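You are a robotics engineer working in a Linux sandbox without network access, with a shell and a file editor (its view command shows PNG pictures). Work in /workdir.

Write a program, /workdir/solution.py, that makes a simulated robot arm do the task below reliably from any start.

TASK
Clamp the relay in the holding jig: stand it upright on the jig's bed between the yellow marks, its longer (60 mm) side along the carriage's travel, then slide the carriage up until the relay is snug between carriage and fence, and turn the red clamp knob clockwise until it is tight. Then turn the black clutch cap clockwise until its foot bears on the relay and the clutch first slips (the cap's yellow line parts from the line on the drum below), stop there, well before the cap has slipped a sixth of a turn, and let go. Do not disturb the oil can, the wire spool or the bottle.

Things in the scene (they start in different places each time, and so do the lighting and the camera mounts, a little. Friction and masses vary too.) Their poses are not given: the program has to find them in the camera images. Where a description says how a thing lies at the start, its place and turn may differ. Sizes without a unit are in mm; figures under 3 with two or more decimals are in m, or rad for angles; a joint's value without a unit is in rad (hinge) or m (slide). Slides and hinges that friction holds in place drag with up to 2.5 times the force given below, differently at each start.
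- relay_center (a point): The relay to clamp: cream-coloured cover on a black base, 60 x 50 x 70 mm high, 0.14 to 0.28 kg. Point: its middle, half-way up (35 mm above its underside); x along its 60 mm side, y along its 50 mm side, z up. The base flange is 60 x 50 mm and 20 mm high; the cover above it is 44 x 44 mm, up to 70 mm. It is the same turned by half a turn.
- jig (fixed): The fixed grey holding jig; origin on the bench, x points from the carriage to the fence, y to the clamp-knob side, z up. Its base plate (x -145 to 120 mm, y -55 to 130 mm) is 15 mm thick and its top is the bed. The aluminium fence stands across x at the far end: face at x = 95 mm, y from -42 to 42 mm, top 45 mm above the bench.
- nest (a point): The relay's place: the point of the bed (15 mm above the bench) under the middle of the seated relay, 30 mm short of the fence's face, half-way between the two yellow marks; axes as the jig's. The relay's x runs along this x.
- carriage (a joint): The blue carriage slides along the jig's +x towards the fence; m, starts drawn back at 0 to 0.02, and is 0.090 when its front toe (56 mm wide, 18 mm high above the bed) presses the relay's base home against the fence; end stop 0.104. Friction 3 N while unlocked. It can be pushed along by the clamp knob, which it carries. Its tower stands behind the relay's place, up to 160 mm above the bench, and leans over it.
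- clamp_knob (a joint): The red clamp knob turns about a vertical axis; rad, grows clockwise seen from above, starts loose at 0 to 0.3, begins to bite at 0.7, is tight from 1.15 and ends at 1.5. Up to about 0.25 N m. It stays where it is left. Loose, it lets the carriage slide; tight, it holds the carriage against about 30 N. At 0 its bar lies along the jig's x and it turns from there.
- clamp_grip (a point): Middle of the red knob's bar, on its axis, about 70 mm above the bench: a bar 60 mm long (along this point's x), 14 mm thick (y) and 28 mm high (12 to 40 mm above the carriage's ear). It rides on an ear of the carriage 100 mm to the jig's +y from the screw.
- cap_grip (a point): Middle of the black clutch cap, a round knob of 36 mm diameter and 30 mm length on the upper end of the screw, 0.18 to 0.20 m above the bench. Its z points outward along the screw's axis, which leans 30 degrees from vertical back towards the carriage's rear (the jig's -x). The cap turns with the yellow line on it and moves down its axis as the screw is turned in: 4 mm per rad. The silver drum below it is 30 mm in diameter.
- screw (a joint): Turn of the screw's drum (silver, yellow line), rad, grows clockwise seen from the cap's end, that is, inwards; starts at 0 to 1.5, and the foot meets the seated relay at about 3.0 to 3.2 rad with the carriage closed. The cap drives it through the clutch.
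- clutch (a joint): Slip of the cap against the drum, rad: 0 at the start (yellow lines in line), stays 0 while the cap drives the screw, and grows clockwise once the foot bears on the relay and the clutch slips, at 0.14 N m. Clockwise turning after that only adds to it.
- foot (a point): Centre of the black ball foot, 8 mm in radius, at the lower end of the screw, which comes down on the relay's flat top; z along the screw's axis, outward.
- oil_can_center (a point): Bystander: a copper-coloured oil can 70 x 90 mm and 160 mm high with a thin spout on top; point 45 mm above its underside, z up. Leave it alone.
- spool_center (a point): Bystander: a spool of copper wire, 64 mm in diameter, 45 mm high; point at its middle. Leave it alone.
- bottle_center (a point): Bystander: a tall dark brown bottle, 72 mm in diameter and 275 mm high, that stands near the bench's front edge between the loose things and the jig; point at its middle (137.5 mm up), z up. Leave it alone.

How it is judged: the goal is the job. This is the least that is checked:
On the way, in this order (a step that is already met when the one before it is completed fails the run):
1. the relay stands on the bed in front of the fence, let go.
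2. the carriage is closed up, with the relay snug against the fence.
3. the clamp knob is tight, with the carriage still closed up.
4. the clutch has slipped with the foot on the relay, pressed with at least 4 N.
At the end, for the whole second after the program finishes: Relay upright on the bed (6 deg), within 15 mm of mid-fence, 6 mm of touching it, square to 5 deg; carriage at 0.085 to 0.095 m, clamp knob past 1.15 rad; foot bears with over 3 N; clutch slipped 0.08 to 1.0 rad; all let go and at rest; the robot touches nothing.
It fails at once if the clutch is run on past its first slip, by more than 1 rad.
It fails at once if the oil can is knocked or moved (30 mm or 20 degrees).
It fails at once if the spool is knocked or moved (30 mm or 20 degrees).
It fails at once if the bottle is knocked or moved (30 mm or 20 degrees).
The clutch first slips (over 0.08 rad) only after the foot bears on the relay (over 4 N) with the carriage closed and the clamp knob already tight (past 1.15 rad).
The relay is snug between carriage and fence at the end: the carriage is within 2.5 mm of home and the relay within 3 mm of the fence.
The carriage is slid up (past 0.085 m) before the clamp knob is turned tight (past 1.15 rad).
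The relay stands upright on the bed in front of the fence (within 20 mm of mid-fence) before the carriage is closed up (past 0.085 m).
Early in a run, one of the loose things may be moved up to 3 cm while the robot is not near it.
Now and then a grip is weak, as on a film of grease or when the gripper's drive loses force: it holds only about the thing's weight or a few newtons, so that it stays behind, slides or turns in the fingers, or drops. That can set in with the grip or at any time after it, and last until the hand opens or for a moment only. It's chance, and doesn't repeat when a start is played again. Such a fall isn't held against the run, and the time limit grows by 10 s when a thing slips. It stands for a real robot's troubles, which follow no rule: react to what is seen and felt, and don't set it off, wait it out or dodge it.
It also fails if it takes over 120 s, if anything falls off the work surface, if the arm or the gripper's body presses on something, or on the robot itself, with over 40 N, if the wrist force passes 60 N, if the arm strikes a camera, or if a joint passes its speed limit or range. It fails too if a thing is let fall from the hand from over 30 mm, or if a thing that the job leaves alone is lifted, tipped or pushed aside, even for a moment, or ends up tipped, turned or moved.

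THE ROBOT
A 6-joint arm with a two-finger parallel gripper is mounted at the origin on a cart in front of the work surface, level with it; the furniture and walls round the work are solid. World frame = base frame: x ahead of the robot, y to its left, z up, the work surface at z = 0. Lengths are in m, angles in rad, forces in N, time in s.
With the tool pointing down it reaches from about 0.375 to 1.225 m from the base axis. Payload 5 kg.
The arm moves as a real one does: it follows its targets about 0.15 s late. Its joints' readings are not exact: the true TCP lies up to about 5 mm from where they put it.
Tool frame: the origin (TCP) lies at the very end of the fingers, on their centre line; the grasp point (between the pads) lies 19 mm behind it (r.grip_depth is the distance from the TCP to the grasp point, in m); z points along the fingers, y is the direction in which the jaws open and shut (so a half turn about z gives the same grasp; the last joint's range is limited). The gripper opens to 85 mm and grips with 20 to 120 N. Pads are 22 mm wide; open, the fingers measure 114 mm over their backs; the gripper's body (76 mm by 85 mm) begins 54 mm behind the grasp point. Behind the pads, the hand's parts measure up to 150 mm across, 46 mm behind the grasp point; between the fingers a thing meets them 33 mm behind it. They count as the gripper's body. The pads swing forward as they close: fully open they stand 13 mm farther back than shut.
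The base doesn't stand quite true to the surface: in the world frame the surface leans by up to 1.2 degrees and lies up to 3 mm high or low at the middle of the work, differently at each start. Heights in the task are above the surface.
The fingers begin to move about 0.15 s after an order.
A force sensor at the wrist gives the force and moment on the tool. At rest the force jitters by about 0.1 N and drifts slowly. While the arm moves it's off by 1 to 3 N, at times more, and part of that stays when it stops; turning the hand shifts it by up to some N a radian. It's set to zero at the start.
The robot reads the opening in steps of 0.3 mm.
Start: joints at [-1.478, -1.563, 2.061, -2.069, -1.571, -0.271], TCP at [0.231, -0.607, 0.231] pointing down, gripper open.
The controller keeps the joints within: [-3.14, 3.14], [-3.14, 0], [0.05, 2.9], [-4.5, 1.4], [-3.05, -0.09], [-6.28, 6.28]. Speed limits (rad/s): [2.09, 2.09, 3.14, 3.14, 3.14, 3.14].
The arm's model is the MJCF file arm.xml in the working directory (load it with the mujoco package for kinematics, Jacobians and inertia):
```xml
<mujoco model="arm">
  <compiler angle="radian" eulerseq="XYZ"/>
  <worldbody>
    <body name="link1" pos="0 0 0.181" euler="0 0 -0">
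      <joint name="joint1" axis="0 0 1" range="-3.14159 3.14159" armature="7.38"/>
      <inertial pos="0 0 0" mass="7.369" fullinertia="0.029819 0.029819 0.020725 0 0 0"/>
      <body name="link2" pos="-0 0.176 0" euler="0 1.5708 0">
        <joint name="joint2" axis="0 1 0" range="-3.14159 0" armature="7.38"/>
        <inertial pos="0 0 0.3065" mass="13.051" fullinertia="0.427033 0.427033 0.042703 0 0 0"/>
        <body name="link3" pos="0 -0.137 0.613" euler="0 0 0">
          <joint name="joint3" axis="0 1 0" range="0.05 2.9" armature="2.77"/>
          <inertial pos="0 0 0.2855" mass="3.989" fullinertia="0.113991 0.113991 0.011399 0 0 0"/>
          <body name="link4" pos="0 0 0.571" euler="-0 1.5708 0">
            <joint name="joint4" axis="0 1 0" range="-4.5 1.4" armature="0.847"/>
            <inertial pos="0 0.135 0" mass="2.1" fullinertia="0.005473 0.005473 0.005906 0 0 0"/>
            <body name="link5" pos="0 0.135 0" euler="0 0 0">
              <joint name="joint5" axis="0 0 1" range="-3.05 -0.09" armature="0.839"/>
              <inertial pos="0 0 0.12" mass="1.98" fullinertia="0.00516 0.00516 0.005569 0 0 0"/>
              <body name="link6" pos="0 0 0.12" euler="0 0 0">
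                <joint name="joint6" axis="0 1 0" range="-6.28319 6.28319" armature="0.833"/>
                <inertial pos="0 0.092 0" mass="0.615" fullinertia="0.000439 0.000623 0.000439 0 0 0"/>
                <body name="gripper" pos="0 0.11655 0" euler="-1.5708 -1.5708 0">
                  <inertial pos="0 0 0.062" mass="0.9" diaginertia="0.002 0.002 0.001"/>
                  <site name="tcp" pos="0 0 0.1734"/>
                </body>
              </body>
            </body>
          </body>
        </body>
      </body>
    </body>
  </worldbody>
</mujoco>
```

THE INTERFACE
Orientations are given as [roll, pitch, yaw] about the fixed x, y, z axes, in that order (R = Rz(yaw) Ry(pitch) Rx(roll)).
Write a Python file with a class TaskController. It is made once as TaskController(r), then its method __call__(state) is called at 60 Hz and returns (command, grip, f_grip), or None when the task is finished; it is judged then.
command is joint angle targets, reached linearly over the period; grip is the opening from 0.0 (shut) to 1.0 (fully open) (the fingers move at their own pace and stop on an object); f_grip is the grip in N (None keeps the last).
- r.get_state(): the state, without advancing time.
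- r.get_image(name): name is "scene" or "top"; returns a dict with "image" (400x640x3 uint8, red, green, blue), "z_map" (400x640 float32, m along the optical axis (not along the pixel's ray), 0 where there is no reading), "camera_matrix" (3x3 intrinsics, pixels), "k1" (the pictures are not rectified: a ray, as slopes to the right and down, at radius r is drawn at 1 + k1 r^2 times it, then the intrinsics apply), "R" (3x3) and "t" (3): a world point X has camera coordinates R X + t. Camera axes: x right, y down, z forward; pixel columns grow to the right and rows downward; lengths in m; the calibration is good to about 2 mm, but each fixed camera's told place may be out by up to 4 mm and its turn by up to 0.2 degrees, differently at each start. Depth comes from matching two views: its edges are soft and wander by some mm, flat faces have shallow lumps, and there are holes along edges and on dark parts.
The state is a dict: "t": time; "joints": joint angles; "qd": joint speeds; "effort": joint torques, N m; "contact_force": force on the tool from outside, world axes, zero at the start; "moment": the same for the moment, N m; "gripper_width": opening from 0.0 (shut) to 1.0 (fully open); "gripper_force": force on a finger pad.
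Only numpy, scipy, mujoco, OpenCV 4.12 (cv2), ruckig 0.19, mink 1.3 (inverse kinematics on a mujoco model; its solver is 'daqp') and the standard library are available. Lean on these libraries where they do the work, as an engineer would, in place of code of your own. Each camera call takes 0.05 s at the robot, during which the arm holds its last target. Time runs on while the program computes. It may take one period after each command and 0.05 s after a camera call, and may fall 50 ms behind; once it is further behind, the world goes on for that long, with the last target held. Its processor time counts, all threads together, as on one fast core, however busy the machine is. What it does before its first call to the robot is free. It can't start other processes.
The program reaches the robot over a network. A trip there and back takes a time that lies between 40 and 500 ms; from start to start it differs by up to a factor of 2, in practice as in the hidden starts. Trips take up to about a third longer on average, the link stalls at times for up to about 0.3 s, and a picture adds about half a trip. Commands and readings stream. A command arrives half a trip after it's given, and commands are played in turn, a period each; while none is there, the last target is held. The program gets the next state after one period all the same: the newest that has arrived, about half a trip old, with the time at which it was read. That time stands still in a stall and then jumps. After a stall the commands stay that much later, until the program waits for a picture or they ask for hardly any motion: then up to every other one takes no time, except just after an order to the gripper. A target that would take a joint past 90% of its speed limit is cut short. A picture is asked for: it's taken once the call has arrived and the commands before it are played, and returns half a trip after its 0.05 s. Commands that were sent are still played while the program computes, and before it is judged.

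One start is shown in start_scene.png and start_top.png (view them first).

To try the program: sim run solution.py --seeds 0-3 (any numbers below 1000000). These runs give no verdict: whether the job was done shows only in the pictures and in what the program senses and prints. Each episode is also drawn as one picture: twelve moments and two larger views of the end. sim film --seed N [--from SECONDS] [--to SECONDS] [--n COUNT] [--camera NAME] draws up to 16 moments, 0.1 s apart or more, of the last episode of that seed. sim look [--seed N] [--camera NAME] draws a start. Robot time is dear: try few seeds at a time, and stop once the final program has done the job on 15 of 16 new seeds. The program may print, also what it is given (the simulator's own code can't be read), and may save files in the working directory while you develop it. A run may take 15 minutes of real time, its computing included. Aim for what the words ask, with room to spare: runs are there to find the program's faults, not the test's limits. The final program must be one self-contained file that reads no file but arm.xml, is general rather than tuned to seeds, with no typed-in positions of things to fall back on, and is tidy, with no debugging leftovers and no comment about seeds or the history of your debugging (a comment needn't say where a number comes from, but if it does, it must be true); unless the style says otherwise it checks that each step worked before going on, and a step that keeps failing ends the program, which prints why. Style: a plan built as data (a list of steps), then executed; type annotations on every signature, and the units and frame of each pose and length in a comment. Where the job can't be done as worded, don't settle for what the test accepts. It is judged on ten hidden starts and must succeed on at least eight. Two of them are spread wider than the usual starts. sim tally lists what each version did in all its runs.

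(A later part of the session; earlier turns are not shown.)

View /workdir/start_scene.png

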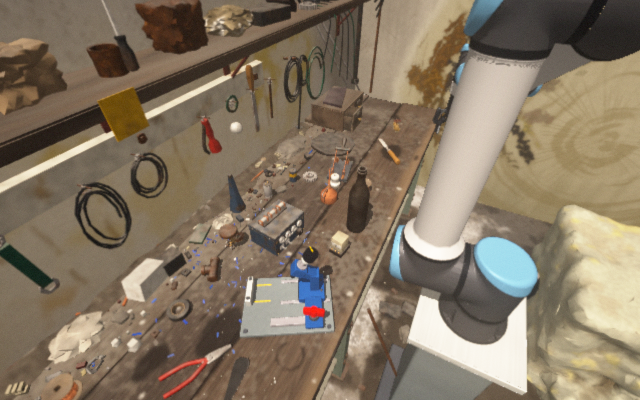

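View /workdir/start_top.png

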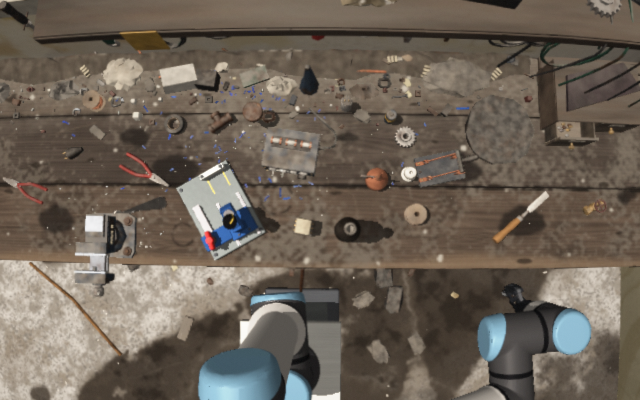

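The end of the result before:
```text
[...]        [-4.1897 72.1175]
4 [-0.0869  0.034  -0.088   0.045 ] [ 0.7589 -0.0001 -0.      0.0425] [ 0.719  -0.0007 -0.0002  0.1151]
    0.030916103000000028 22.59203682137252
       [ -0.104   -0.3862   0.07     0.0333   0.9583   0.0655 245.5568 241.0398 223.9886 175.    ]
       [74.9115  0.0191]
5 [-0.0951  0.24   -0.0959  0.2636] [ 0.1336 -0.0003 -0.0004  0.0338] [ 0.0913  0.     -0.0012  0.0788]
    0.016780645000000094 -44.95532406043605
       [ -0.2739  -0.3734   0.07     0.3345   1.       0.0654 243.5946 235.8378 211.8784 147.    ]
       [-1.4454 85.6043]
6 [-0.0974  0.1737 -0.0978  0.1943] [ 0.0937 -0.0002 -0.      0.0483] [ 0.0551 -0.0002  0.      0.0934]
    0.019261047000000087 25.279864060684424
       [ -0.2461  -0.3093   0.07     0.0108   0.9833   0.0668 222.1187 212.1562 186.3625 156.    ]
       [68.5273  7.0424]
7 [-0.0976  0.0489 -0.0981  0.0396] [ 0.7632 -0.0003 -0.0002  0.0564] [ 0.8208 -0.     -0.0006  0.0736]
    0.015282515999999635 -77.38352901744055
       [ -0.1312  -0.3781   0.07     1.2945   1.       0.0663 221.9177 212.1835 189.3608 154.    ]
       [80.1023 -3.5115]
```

```bash
cd /workdir; cat > p2.py <<'E'

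# ------------------------------------------------------------------------------------ motion

PERIOD = 1 / 60
FULL_OPENING = 0.085
DOWNWARD = np.diag([1.0, -1.0, -1.0])  # the tool's axes when it points down with yaw 0


def pose_of(position: Array, yaw: float, lean: Array | tuple = (0.0, 0.0)) -> Array:
    """A hand pose: TCP x, y, z (m), lean from vertical as a rotation vector x, y (rad) and yaw
    about the fingers' axis (rad, unwrapped). At yaw 0 the jaws close along y."""
    return np.r_[position, lean, yaw]


def tool_axes(pose: Array) -> Array:
    """Rotation matrix of the tool frame for a hand pose."""
    return Rotation.from_rotvec([pose[3], pose[4], 0]).as_matrix() @ rot_z(pose[5]) @ DOWNWARD


def shifted(pose: Array, shift: Array, turn: float = 0.0) -> Array:
    """A hand pose moved by `shift` (m) and turned counter-clockwise by `turn` (rad)."""
    return pose + np.r_[shift, 0, 0, turn]


class Kinematics:
    """Forward and inverse kinematics of the TCP, world frame."""

    def __init__(self) -> None:
        self.config = mink.Configuration(mujoco.MjModel.from_xml_path("arm.xml"))
        self.task = mink.FrameTask("tcp", "site", position_cost=1.0, orientation_cost=0.3)

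    def forward(self, joints: Array) -> Frame:
        self.config.update(joints)
        tcp = self.config.get_transform_frame_to_world("tcp", "site")
        return Frame(tcp.rotation().as_matrix(), tcp.translation())

    def inverse(self, tcp: Frame, seed: Array) -> Array:
        """Joint angles (rad) near `seed` that put the tool frame at `tcp`."""
        self.config.update(seed)
        self.task.set_target(mink.SE3.from_rotation_and_translation(
            mink.SO3.from_matrix(tcp.rotation), tcp.origin))
        for _ in range(20):
            step = mink.solve_ik(self.config, [self.task], 1.0, "daqp", damping=1e-8)
            self.config.integrate_inplace(step, 1.0)
            if abs(step).max() < 0.005:
                return self.config.q.copy()
        raise StepFailed("a pose is out of the arm's reach")


class Hand:
    """Commands the hand and reports what it senses, in the jig frame."""

    def __init__(self, kinematics: Kinematics, state: dict[str, Any]) -> None:
        self.kinematics, self.state = kinematics, state
        self.joints = np.array(state["joints"])  # rad, commanded
        self.opening, self.squeeze = FULL_OPENING, 40.0  # m and N, commanded
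        self.jig = Frame(np.eye(3), np.zeros(3))  # in the world, as the joint readings have it
        self.pose = self.pose_at(self.joints)  # commanded
        self.wrenches: deque[Array] = deque(maxlen=6)  # N and N m, world axes
        self.tare = np.zeros(6)

    def sense(self, state: dict[str, Any]) -> None:
        if state["t"] > self.state["t"] or not self.wrenches:
            self.wrenches.append(np.r_[state["contact_force"], state["moment"]])
        self.state = state

    def set_jig(self, jig: Frame) -> None:
        """Take a new estimate of the jig's frame without moving the hand."""
        self.jig, yaw = jig, self.pose[5]
        self.pose = self.pose_at(self.joints)
        self.pose[5] = nearest(self.pose[5], yaw, 2 * np.pi)

    def pose_at(self, joints: Array) -> Array:
        tcp = self.kinematics.forward(joints)
        axes = self.jig.rotation.T @ tcp.rotation @ DOWNWARD
        lean = Rotation.align_vectors([axes[:, 2]], [UP])[0]
        twist = lean.as_matrix().T @ axes
        return pose_of(self.jig.from_parent(tcp.origin), np.arctan2(twist[1, 0], twist[0, 0]),
                       lean.as_rotvec()[:2])

    @property
    def measured(self) -> Array:
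        """The hand pose by the newest joint readings."""
        pose = self.pose_at(self.state["joints"])
        pose[5] = nearest(pose[5], self.pose[5], 2 * np.pi)
        return pose

    @property
    def width(self) -> float:
        """Gap between the pads (m)."""
        return self.state["gripper_width"] * FULL_OPENING

    @property
    def force(self) -> Array:
        """Force on the hand (N) since `zero`."""
        return (np.mean(self.wrenches, 0) - self.tare)[:3] @ self.jig.rotation

    @property
    def torque(self) -> float:
        """Moment on the hand (N m) since `zero` that resists a clockwise turn."""
        moment = (np.mean(self.wrenches, 0) - self.tare)[3:] @ self.jig.rotation
        return float(-moment @ tool_axes(self.pose)[:, 2])

    def zero(self) -> None:
        self.tare = np.mean(self.wrenches, 0)

    def command(self, pose: Array) -> None:
        tcp = self.jig.then(Frame(tool_axes(pose), pose[:3]))
        self.joints, self.pose = self.kinematics.inverse(tcp, self.joints), pose

    def move(self, goal: Array, speed: float = 0.5, spin: float = 1.8) -> Motion:
        """Straight to a hand pose at up to `speed` (m/s) and `spin` (rad/s)."""
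        start, span = self.pose, goal - self.pose
        length, angle = np.linalg.norm(span[:3]) + 1e-4, np.linalg.norm(span[3:]) + 1e-4
        request, profile = ruckig.InputParameter(1), ruckig.Trajectory(1)
        request.target_position = [1.0]
        request.max_velocity = [min(speed / length, spin / angle)]
        request.max_acceleration = [min(1.5 / length, 6.0 / angle)]
        request.max_jerk = [min(12.0 / length, 50.0 / angle)]
        ruckig.Ruckig(1).calculate(request, profile)
        for time in np.arange(PERIOD, profile.duration + PERIOD, PERIOD):
            self.command(start + span * profile.at_time(min(time, profile.duration))[0][0])
            yield

    def wait(self, seconds: float) -> Motion:
        """Hold still until the readings have advanced by `seconds`."""
        end = self.state["t"] + seconds
        while self.state["t"] < end:
            yield

    def settle(self) -> Motion:
        """Hold still until the readings show the arm at rest at its target."""
        end = self.state["t"] + 1.5
        while self.state["t"] < end and (abs(self.state["qd"]).max() > 0.01 or
                                         abs(self.state["joints"] - self.joints).max() > 0.003):
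            yield
E
cat > exp.py <<'E'
import pickle,os,time
class TaskController:
    def __init__(s,r):
        s.r=r;s.kin=Kinematics();s.h=None;s.log=[];s.shots={};s.tag=''
    def look(s,tag):
        sh={n:s.r.get_image(n) for n in('top','scene')};s.shots[tag]=sh
        return {n:View.of(sh[n]) for n in sh}
    def run(s):
        h=s.h;V=s.look('start');F=locate_jig(V);s.F=F;V={n:V[n].within(F[n]) for n in V}
        kn=locate_knob(list(V.values()));ca=locate_cap_line(list(V.values()),kn.x)
        h.set_jig(Frame(F['top'].rotation,(F['top'].origin+F['scene'].origin)/2))
        yield from h.wait(2)
        V=s.look('again');rl=locate_relay(V['top'].within(F['top']));print(kn,ca,rl,h.pose)
        s.tag='go';y=nearest(rl.yaw,h.pose[5])
        yield from h.move(shifted(h.pose,.1*UP))
        yield from h.move(pose_of(rl.base+.33*UP,y))
        yield from h.move(pose_of(rl.base+.036*UP,y),.25)
        yield from h.settle();h.zero();s.tag='grip'
        h.opening=0.;h.squeeze=50.
        yield from h.wait(1.5);s.tag='lift'
        yield from h.move(shifted(h.pose,.31*UP))
        y=nearest(0,y);s.tag='carry'
        yield from h.move(pose_of([.06,0,.346],y))
        yield from h.move(pose_of([.06,0,.036+.015+.012],y),.3)
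        yield from h.settle();s.look('held');yield from h.wait(.2);h.zero();s.tag='down'
        while h.force[2]<6 and h.pose[2]>.035:
            h.command(shifted(h.pose,-.003*PERIOD*UP));yield
        s.tag='hold';yield from h.wait(1.)
        h.opening=.07;yield from h.wait(1.);s.tag='up'
        yield from h.move(pose_of([.06,0,.26],y))
        y=nearest(np.pi/2-kn.angle,y)
        yield from h.move(pose_of([kn.x,.12,.26],y))
        yield from h.move(pose_of([kn.x,.12,.2],y));h.opening=.085
        yield from h.settle();V=s.look('placed')
        try: print(locate_relay(V['top'].within(F['top'])))
        except StepFailed as e: print(e)
        yield from h.move(pose_of([kn.x,.1,.2],y))
        yield from h.move(pose_of([kn.x,.1,.056],y),.15)
        yield from h.settle();h.zero();s.tag='kgrip';h.opening=0.;h.squeeze=40.
        yield from h.wait(1.5);s.tag='push'
        yield from h.move(pose_of([-.022,.1,.056],y),.05);s.tag='creep'
        while h.force[0]>-20 and h.pose[0]<.01:
            h.command(shifted(h.pose,[.003*PERIOD,0,0]));yield
        s.tag='hold2';yield from h.wait(1.);s.tag='back'
        while h.force[0]<-12:
            h.command(shifted(h.pose,[-.001*PERIOD,0,0]));yield
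        s.tag='turn';kx=h.measured[0]
        n=int((1.35-kn.angle)/.3/PERIOD)
        for i in range(n):
            h.command(shifted(h.pose,h.force*[1,1,0]*.0001*PERIOD,-.3*PERIOD));yield
        s.tag='hold3';yield from h.wait(1.);kp=h.measured
        h.opening=.072;yield from h.wait(1.);s.tag='up2'
        yield from h.move(shifted(h.pose,.21*UP))
        c=cap_middle(kp[0],ca)+[0,kp[1]-.1,0];y=nearest(0,h.pose[5]);ln=(0,-np.pi/6);h.opening=.06
        yield from h.move(pose_of(c+.07*SCREW_AXIS,y,ln));yield from h.settle();s.look('tight');print(h.joints)
        yield from h.move(pose_of(c-.012*SCREW_AXIS,y,ln),.1);yield from h.settle();h.zero();s.tag='cgrip'
        h.opening=0.;h.squeeze=25.;yield from h.wait(1.5);s.tag='cturn';a=ca
        while a<3.55:
            a+=.5*PERIOD;h.command(shifted(h.pose,h.force*.0001*PERIOD-(a<3.1)*.5*PERIOD*.004*SCREW_AXIS,-.5*PERIOD));yield
        s.tag='hold4';yield from h.wait(1.);h.opening=.06;yield from h.wait(1.)
        yield from h.move(shifted(h.pose,.12*SCREW_AXIS));yield from h.settle();s.look('end');s.ca=ca
    def __call__(s,st):
        if s.h is None: s.h=Hand(s.kin,st);s.g=s.run()
        h=s.h;h.sense(st)
        s.log.append((s.tag,st['t'],h.pose.copy(),h.measured,h.force,h.torque,h.width,st['gripper_force'],h.opening))
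        try: next(s.g)
        except StopIteration:
            pickle.dump((s.log,s.shots),open(f'data/e{int(time.time()*1000)%100000}.pkl','wb'));return None
        return h.joints,h.opening/FULL_OPENING,h.squeeze
E
cat p1.py p2.py exp.py > dev.py; sim run dev.py --seeds 1; ls -t data pics|head -20
```

```text
seed 1: stopped at 6.69 s: the force at the wrist passed 60 N (6.69 s, 0.18 s of it while the program computed)
  peaks (forces smoothed over 0.04 s; joint_speed as a share of its limit): {'wrist_N': 78.6, 'joint_speed': 0.65}
  printed:
    Knob(x=np.float64(-0.09080717847284299), angle=np.float64(0.2875677905234587)) 1.506884151157605 Relay(base=array([-2.75800132e-01, -2.27004545e-01,  5.55111512e-17]), yaw=np.float64(-0.0749800327254205)) [-0.82508431 -0.32802568  0.23059444 -0.01113166 -0.00972572 -1.96165215]
seed 1 drawn, picture: /workdir/pics/film_9_1.png
1 run
pics:
film_9_1.png

data:
res.pkl
c7.pkl
c6.pkl
c5.pkl
c4.pkl
c3.pkl
c2.pkl
c1.pkl
c0.pkl
```

View /workdir/pics/film_9_1.png

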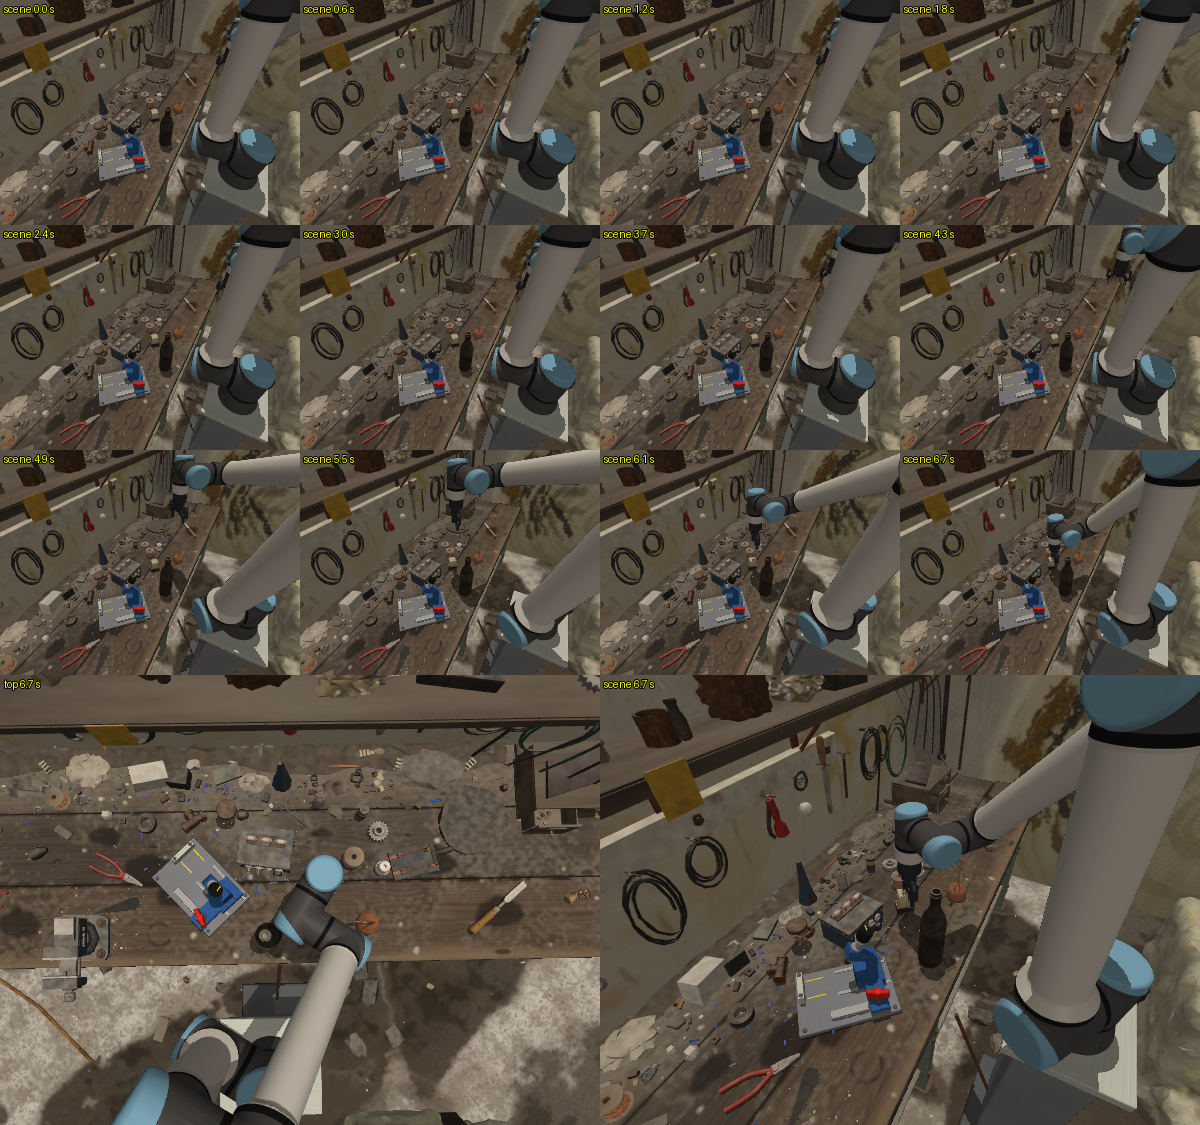

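```bash
cd /workdir; sim film --seed 1 --from 2.5 --to 6.7 --n 12 --camera top
```

```text
picture: /workdir/pics/part_0_1.png
```

View /workdir/pics/part_0_1.png

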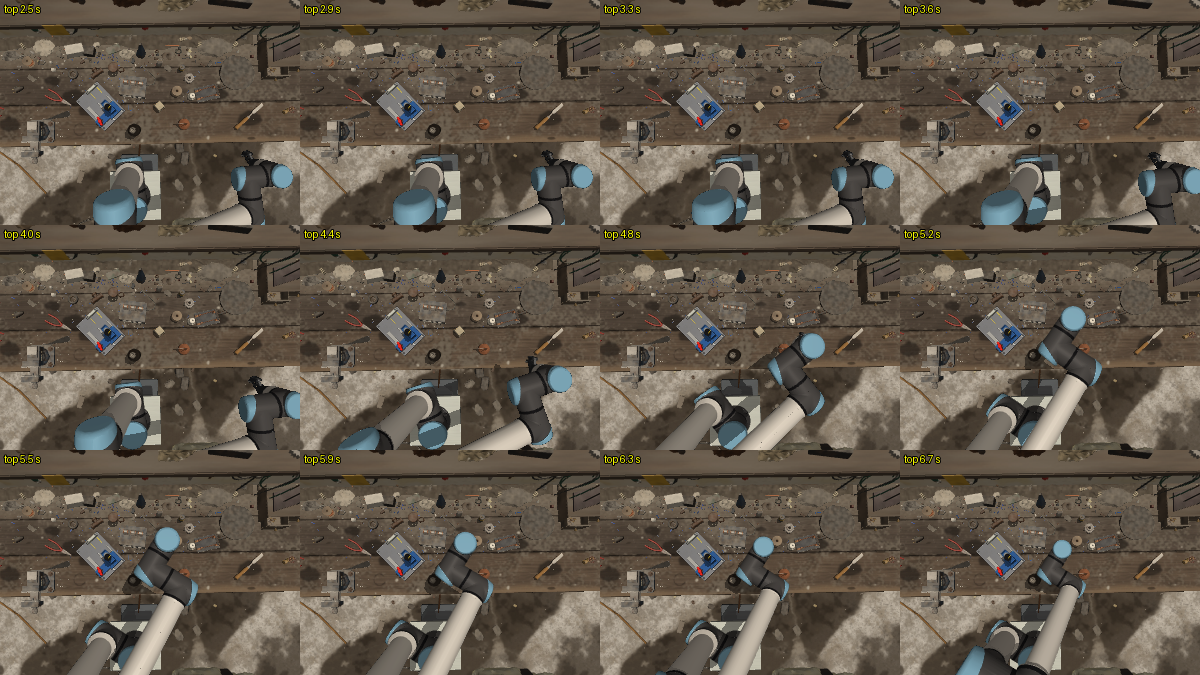

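```bash
cd /workdir; sim film --seed 1 --from 4.4 --to 6.7 --n 4 --camera scene; python -c "
import cv2,glob,os
f=max(glob.glob('pics/*'),key=os.path.getmtime);a=cv2.imread(f);print(f,a.shape)
import numpy as np
h=a.shape[0];b=cv2.imread('pics/film_9_1.png')[675:,600:]
c=[cv2.resize(a[75:175,i*300+100:i*300+200],(500,500),interpolation=cv2.INTER_CUBIC) for i in range(4)]
cv2.imwrite('a.png',np.vstack([np.hstack(c),np.hstack([cv2.resize(b[150:275,240:365],(1000,1000),interpolation=cv2.INTER_CUBIC)]*2)]))
"
```

View /workdir/a.png

```text
picture: /workdir/pics/part_1_1.png
pics/part_1_1.png (900, 1200, 3)
```

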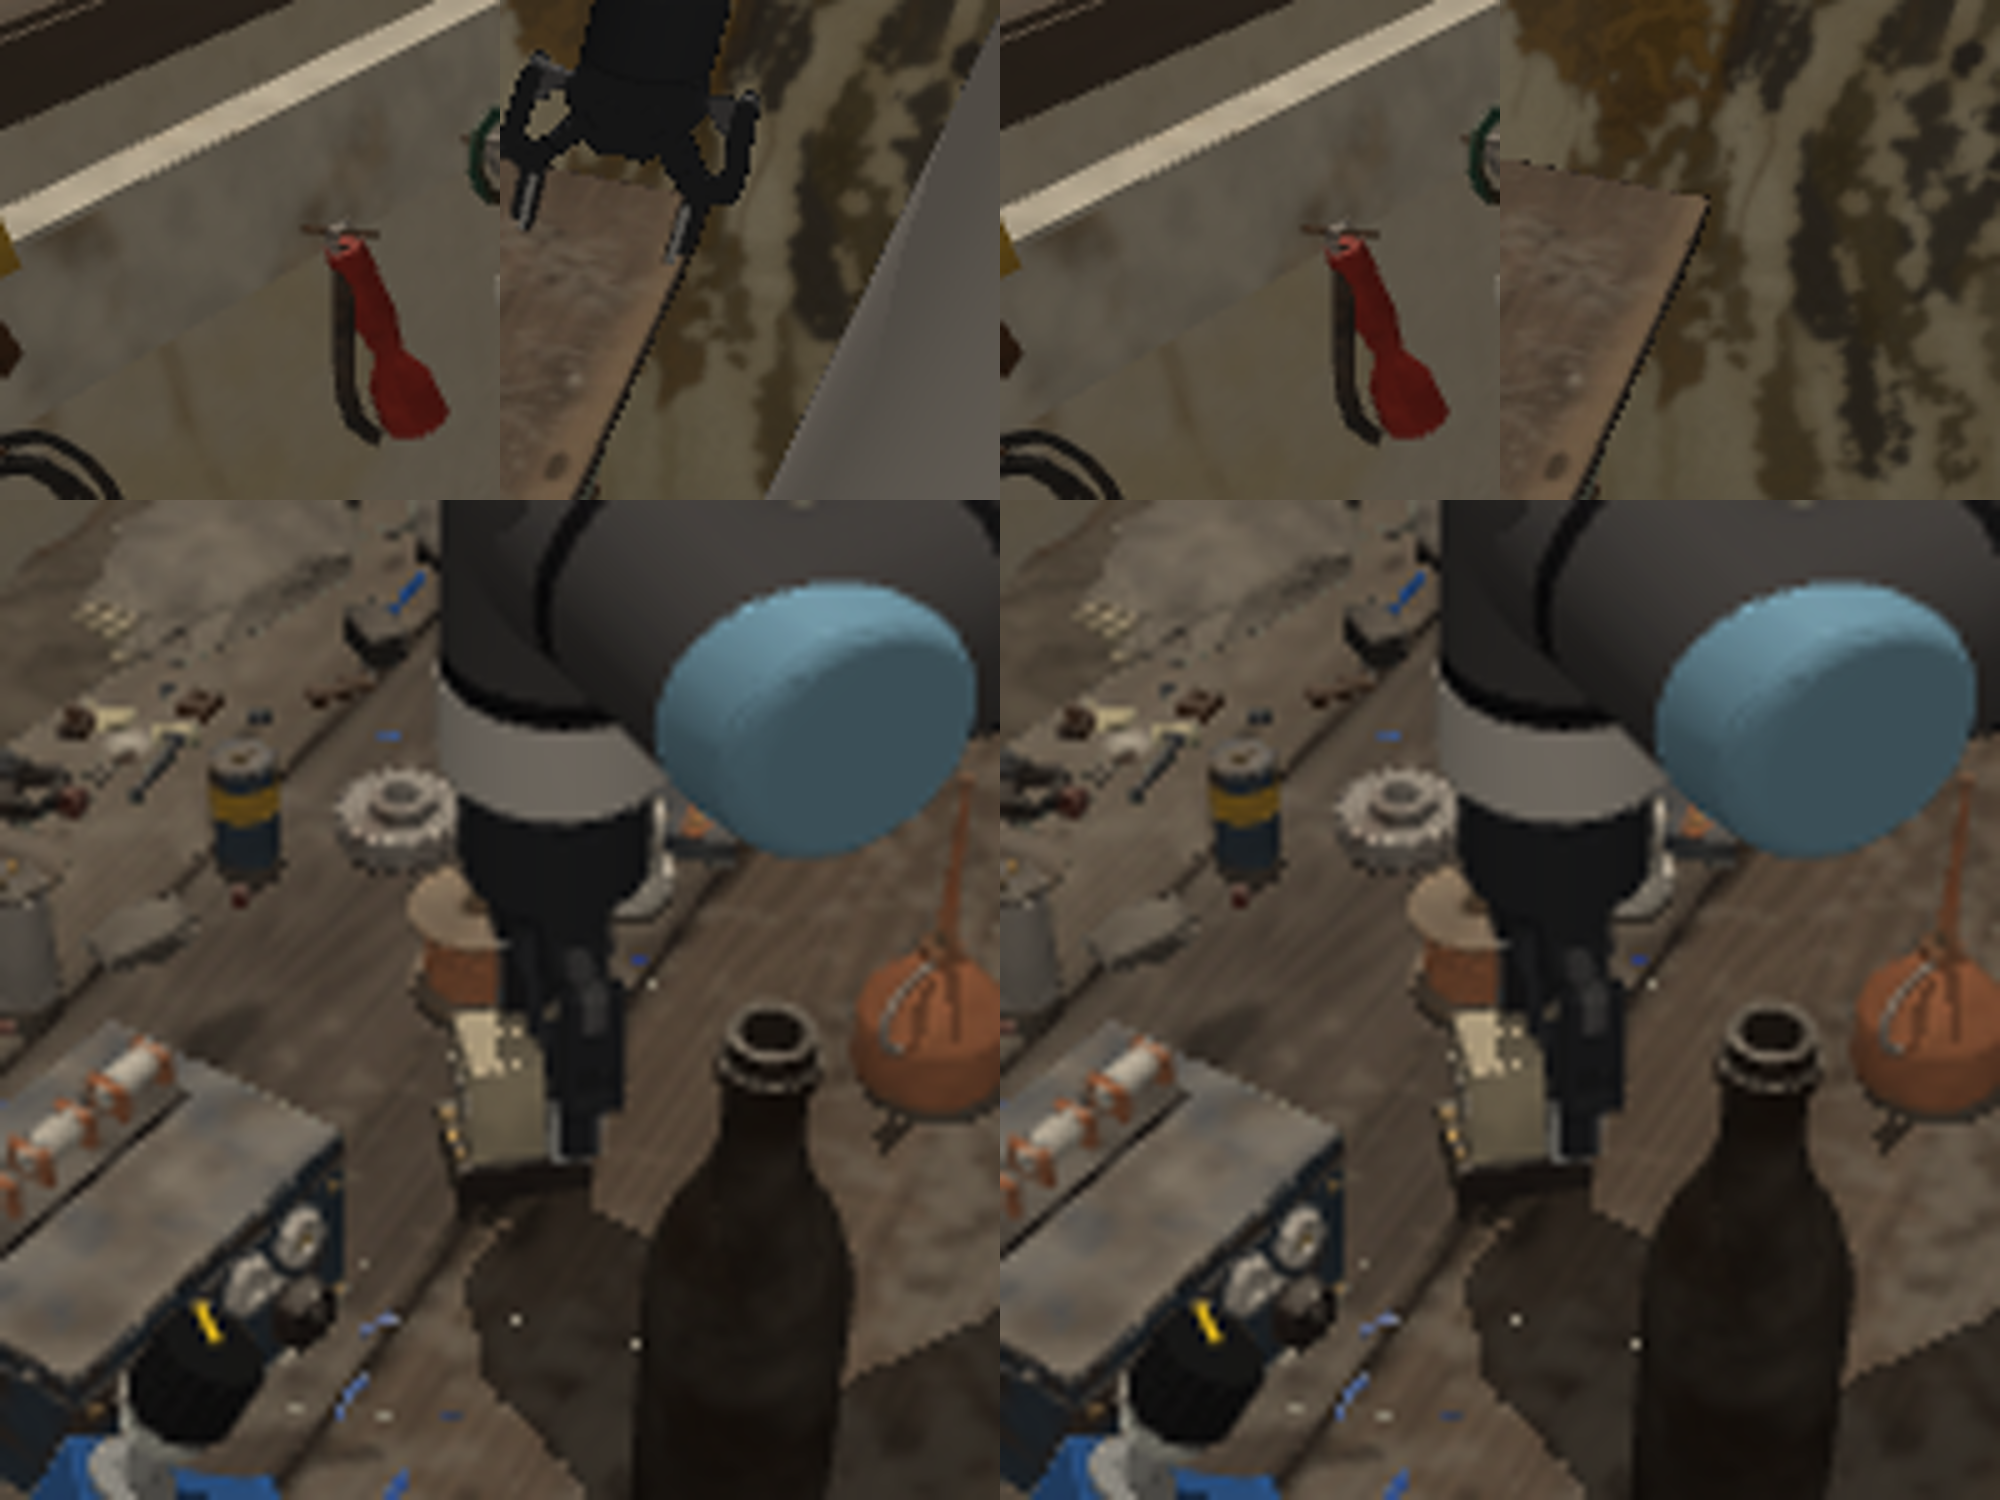

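```bash
cd /workdir; python -c "
import cv2,numpy as np
a=cv2.imread('pics/part_1_1.png')
c=[cv2.resize(a[y+150:y+275,x+240:x+365],(750,750),interpolation=cv2.INTER_CUBIC) for y in(0,450) for x in(0,600)]
cv2.imwrite('a.png',np.vstack([np.hstack(c[:2]),np.hstack(c[2:])]))
"
```

View /workdir/a.png

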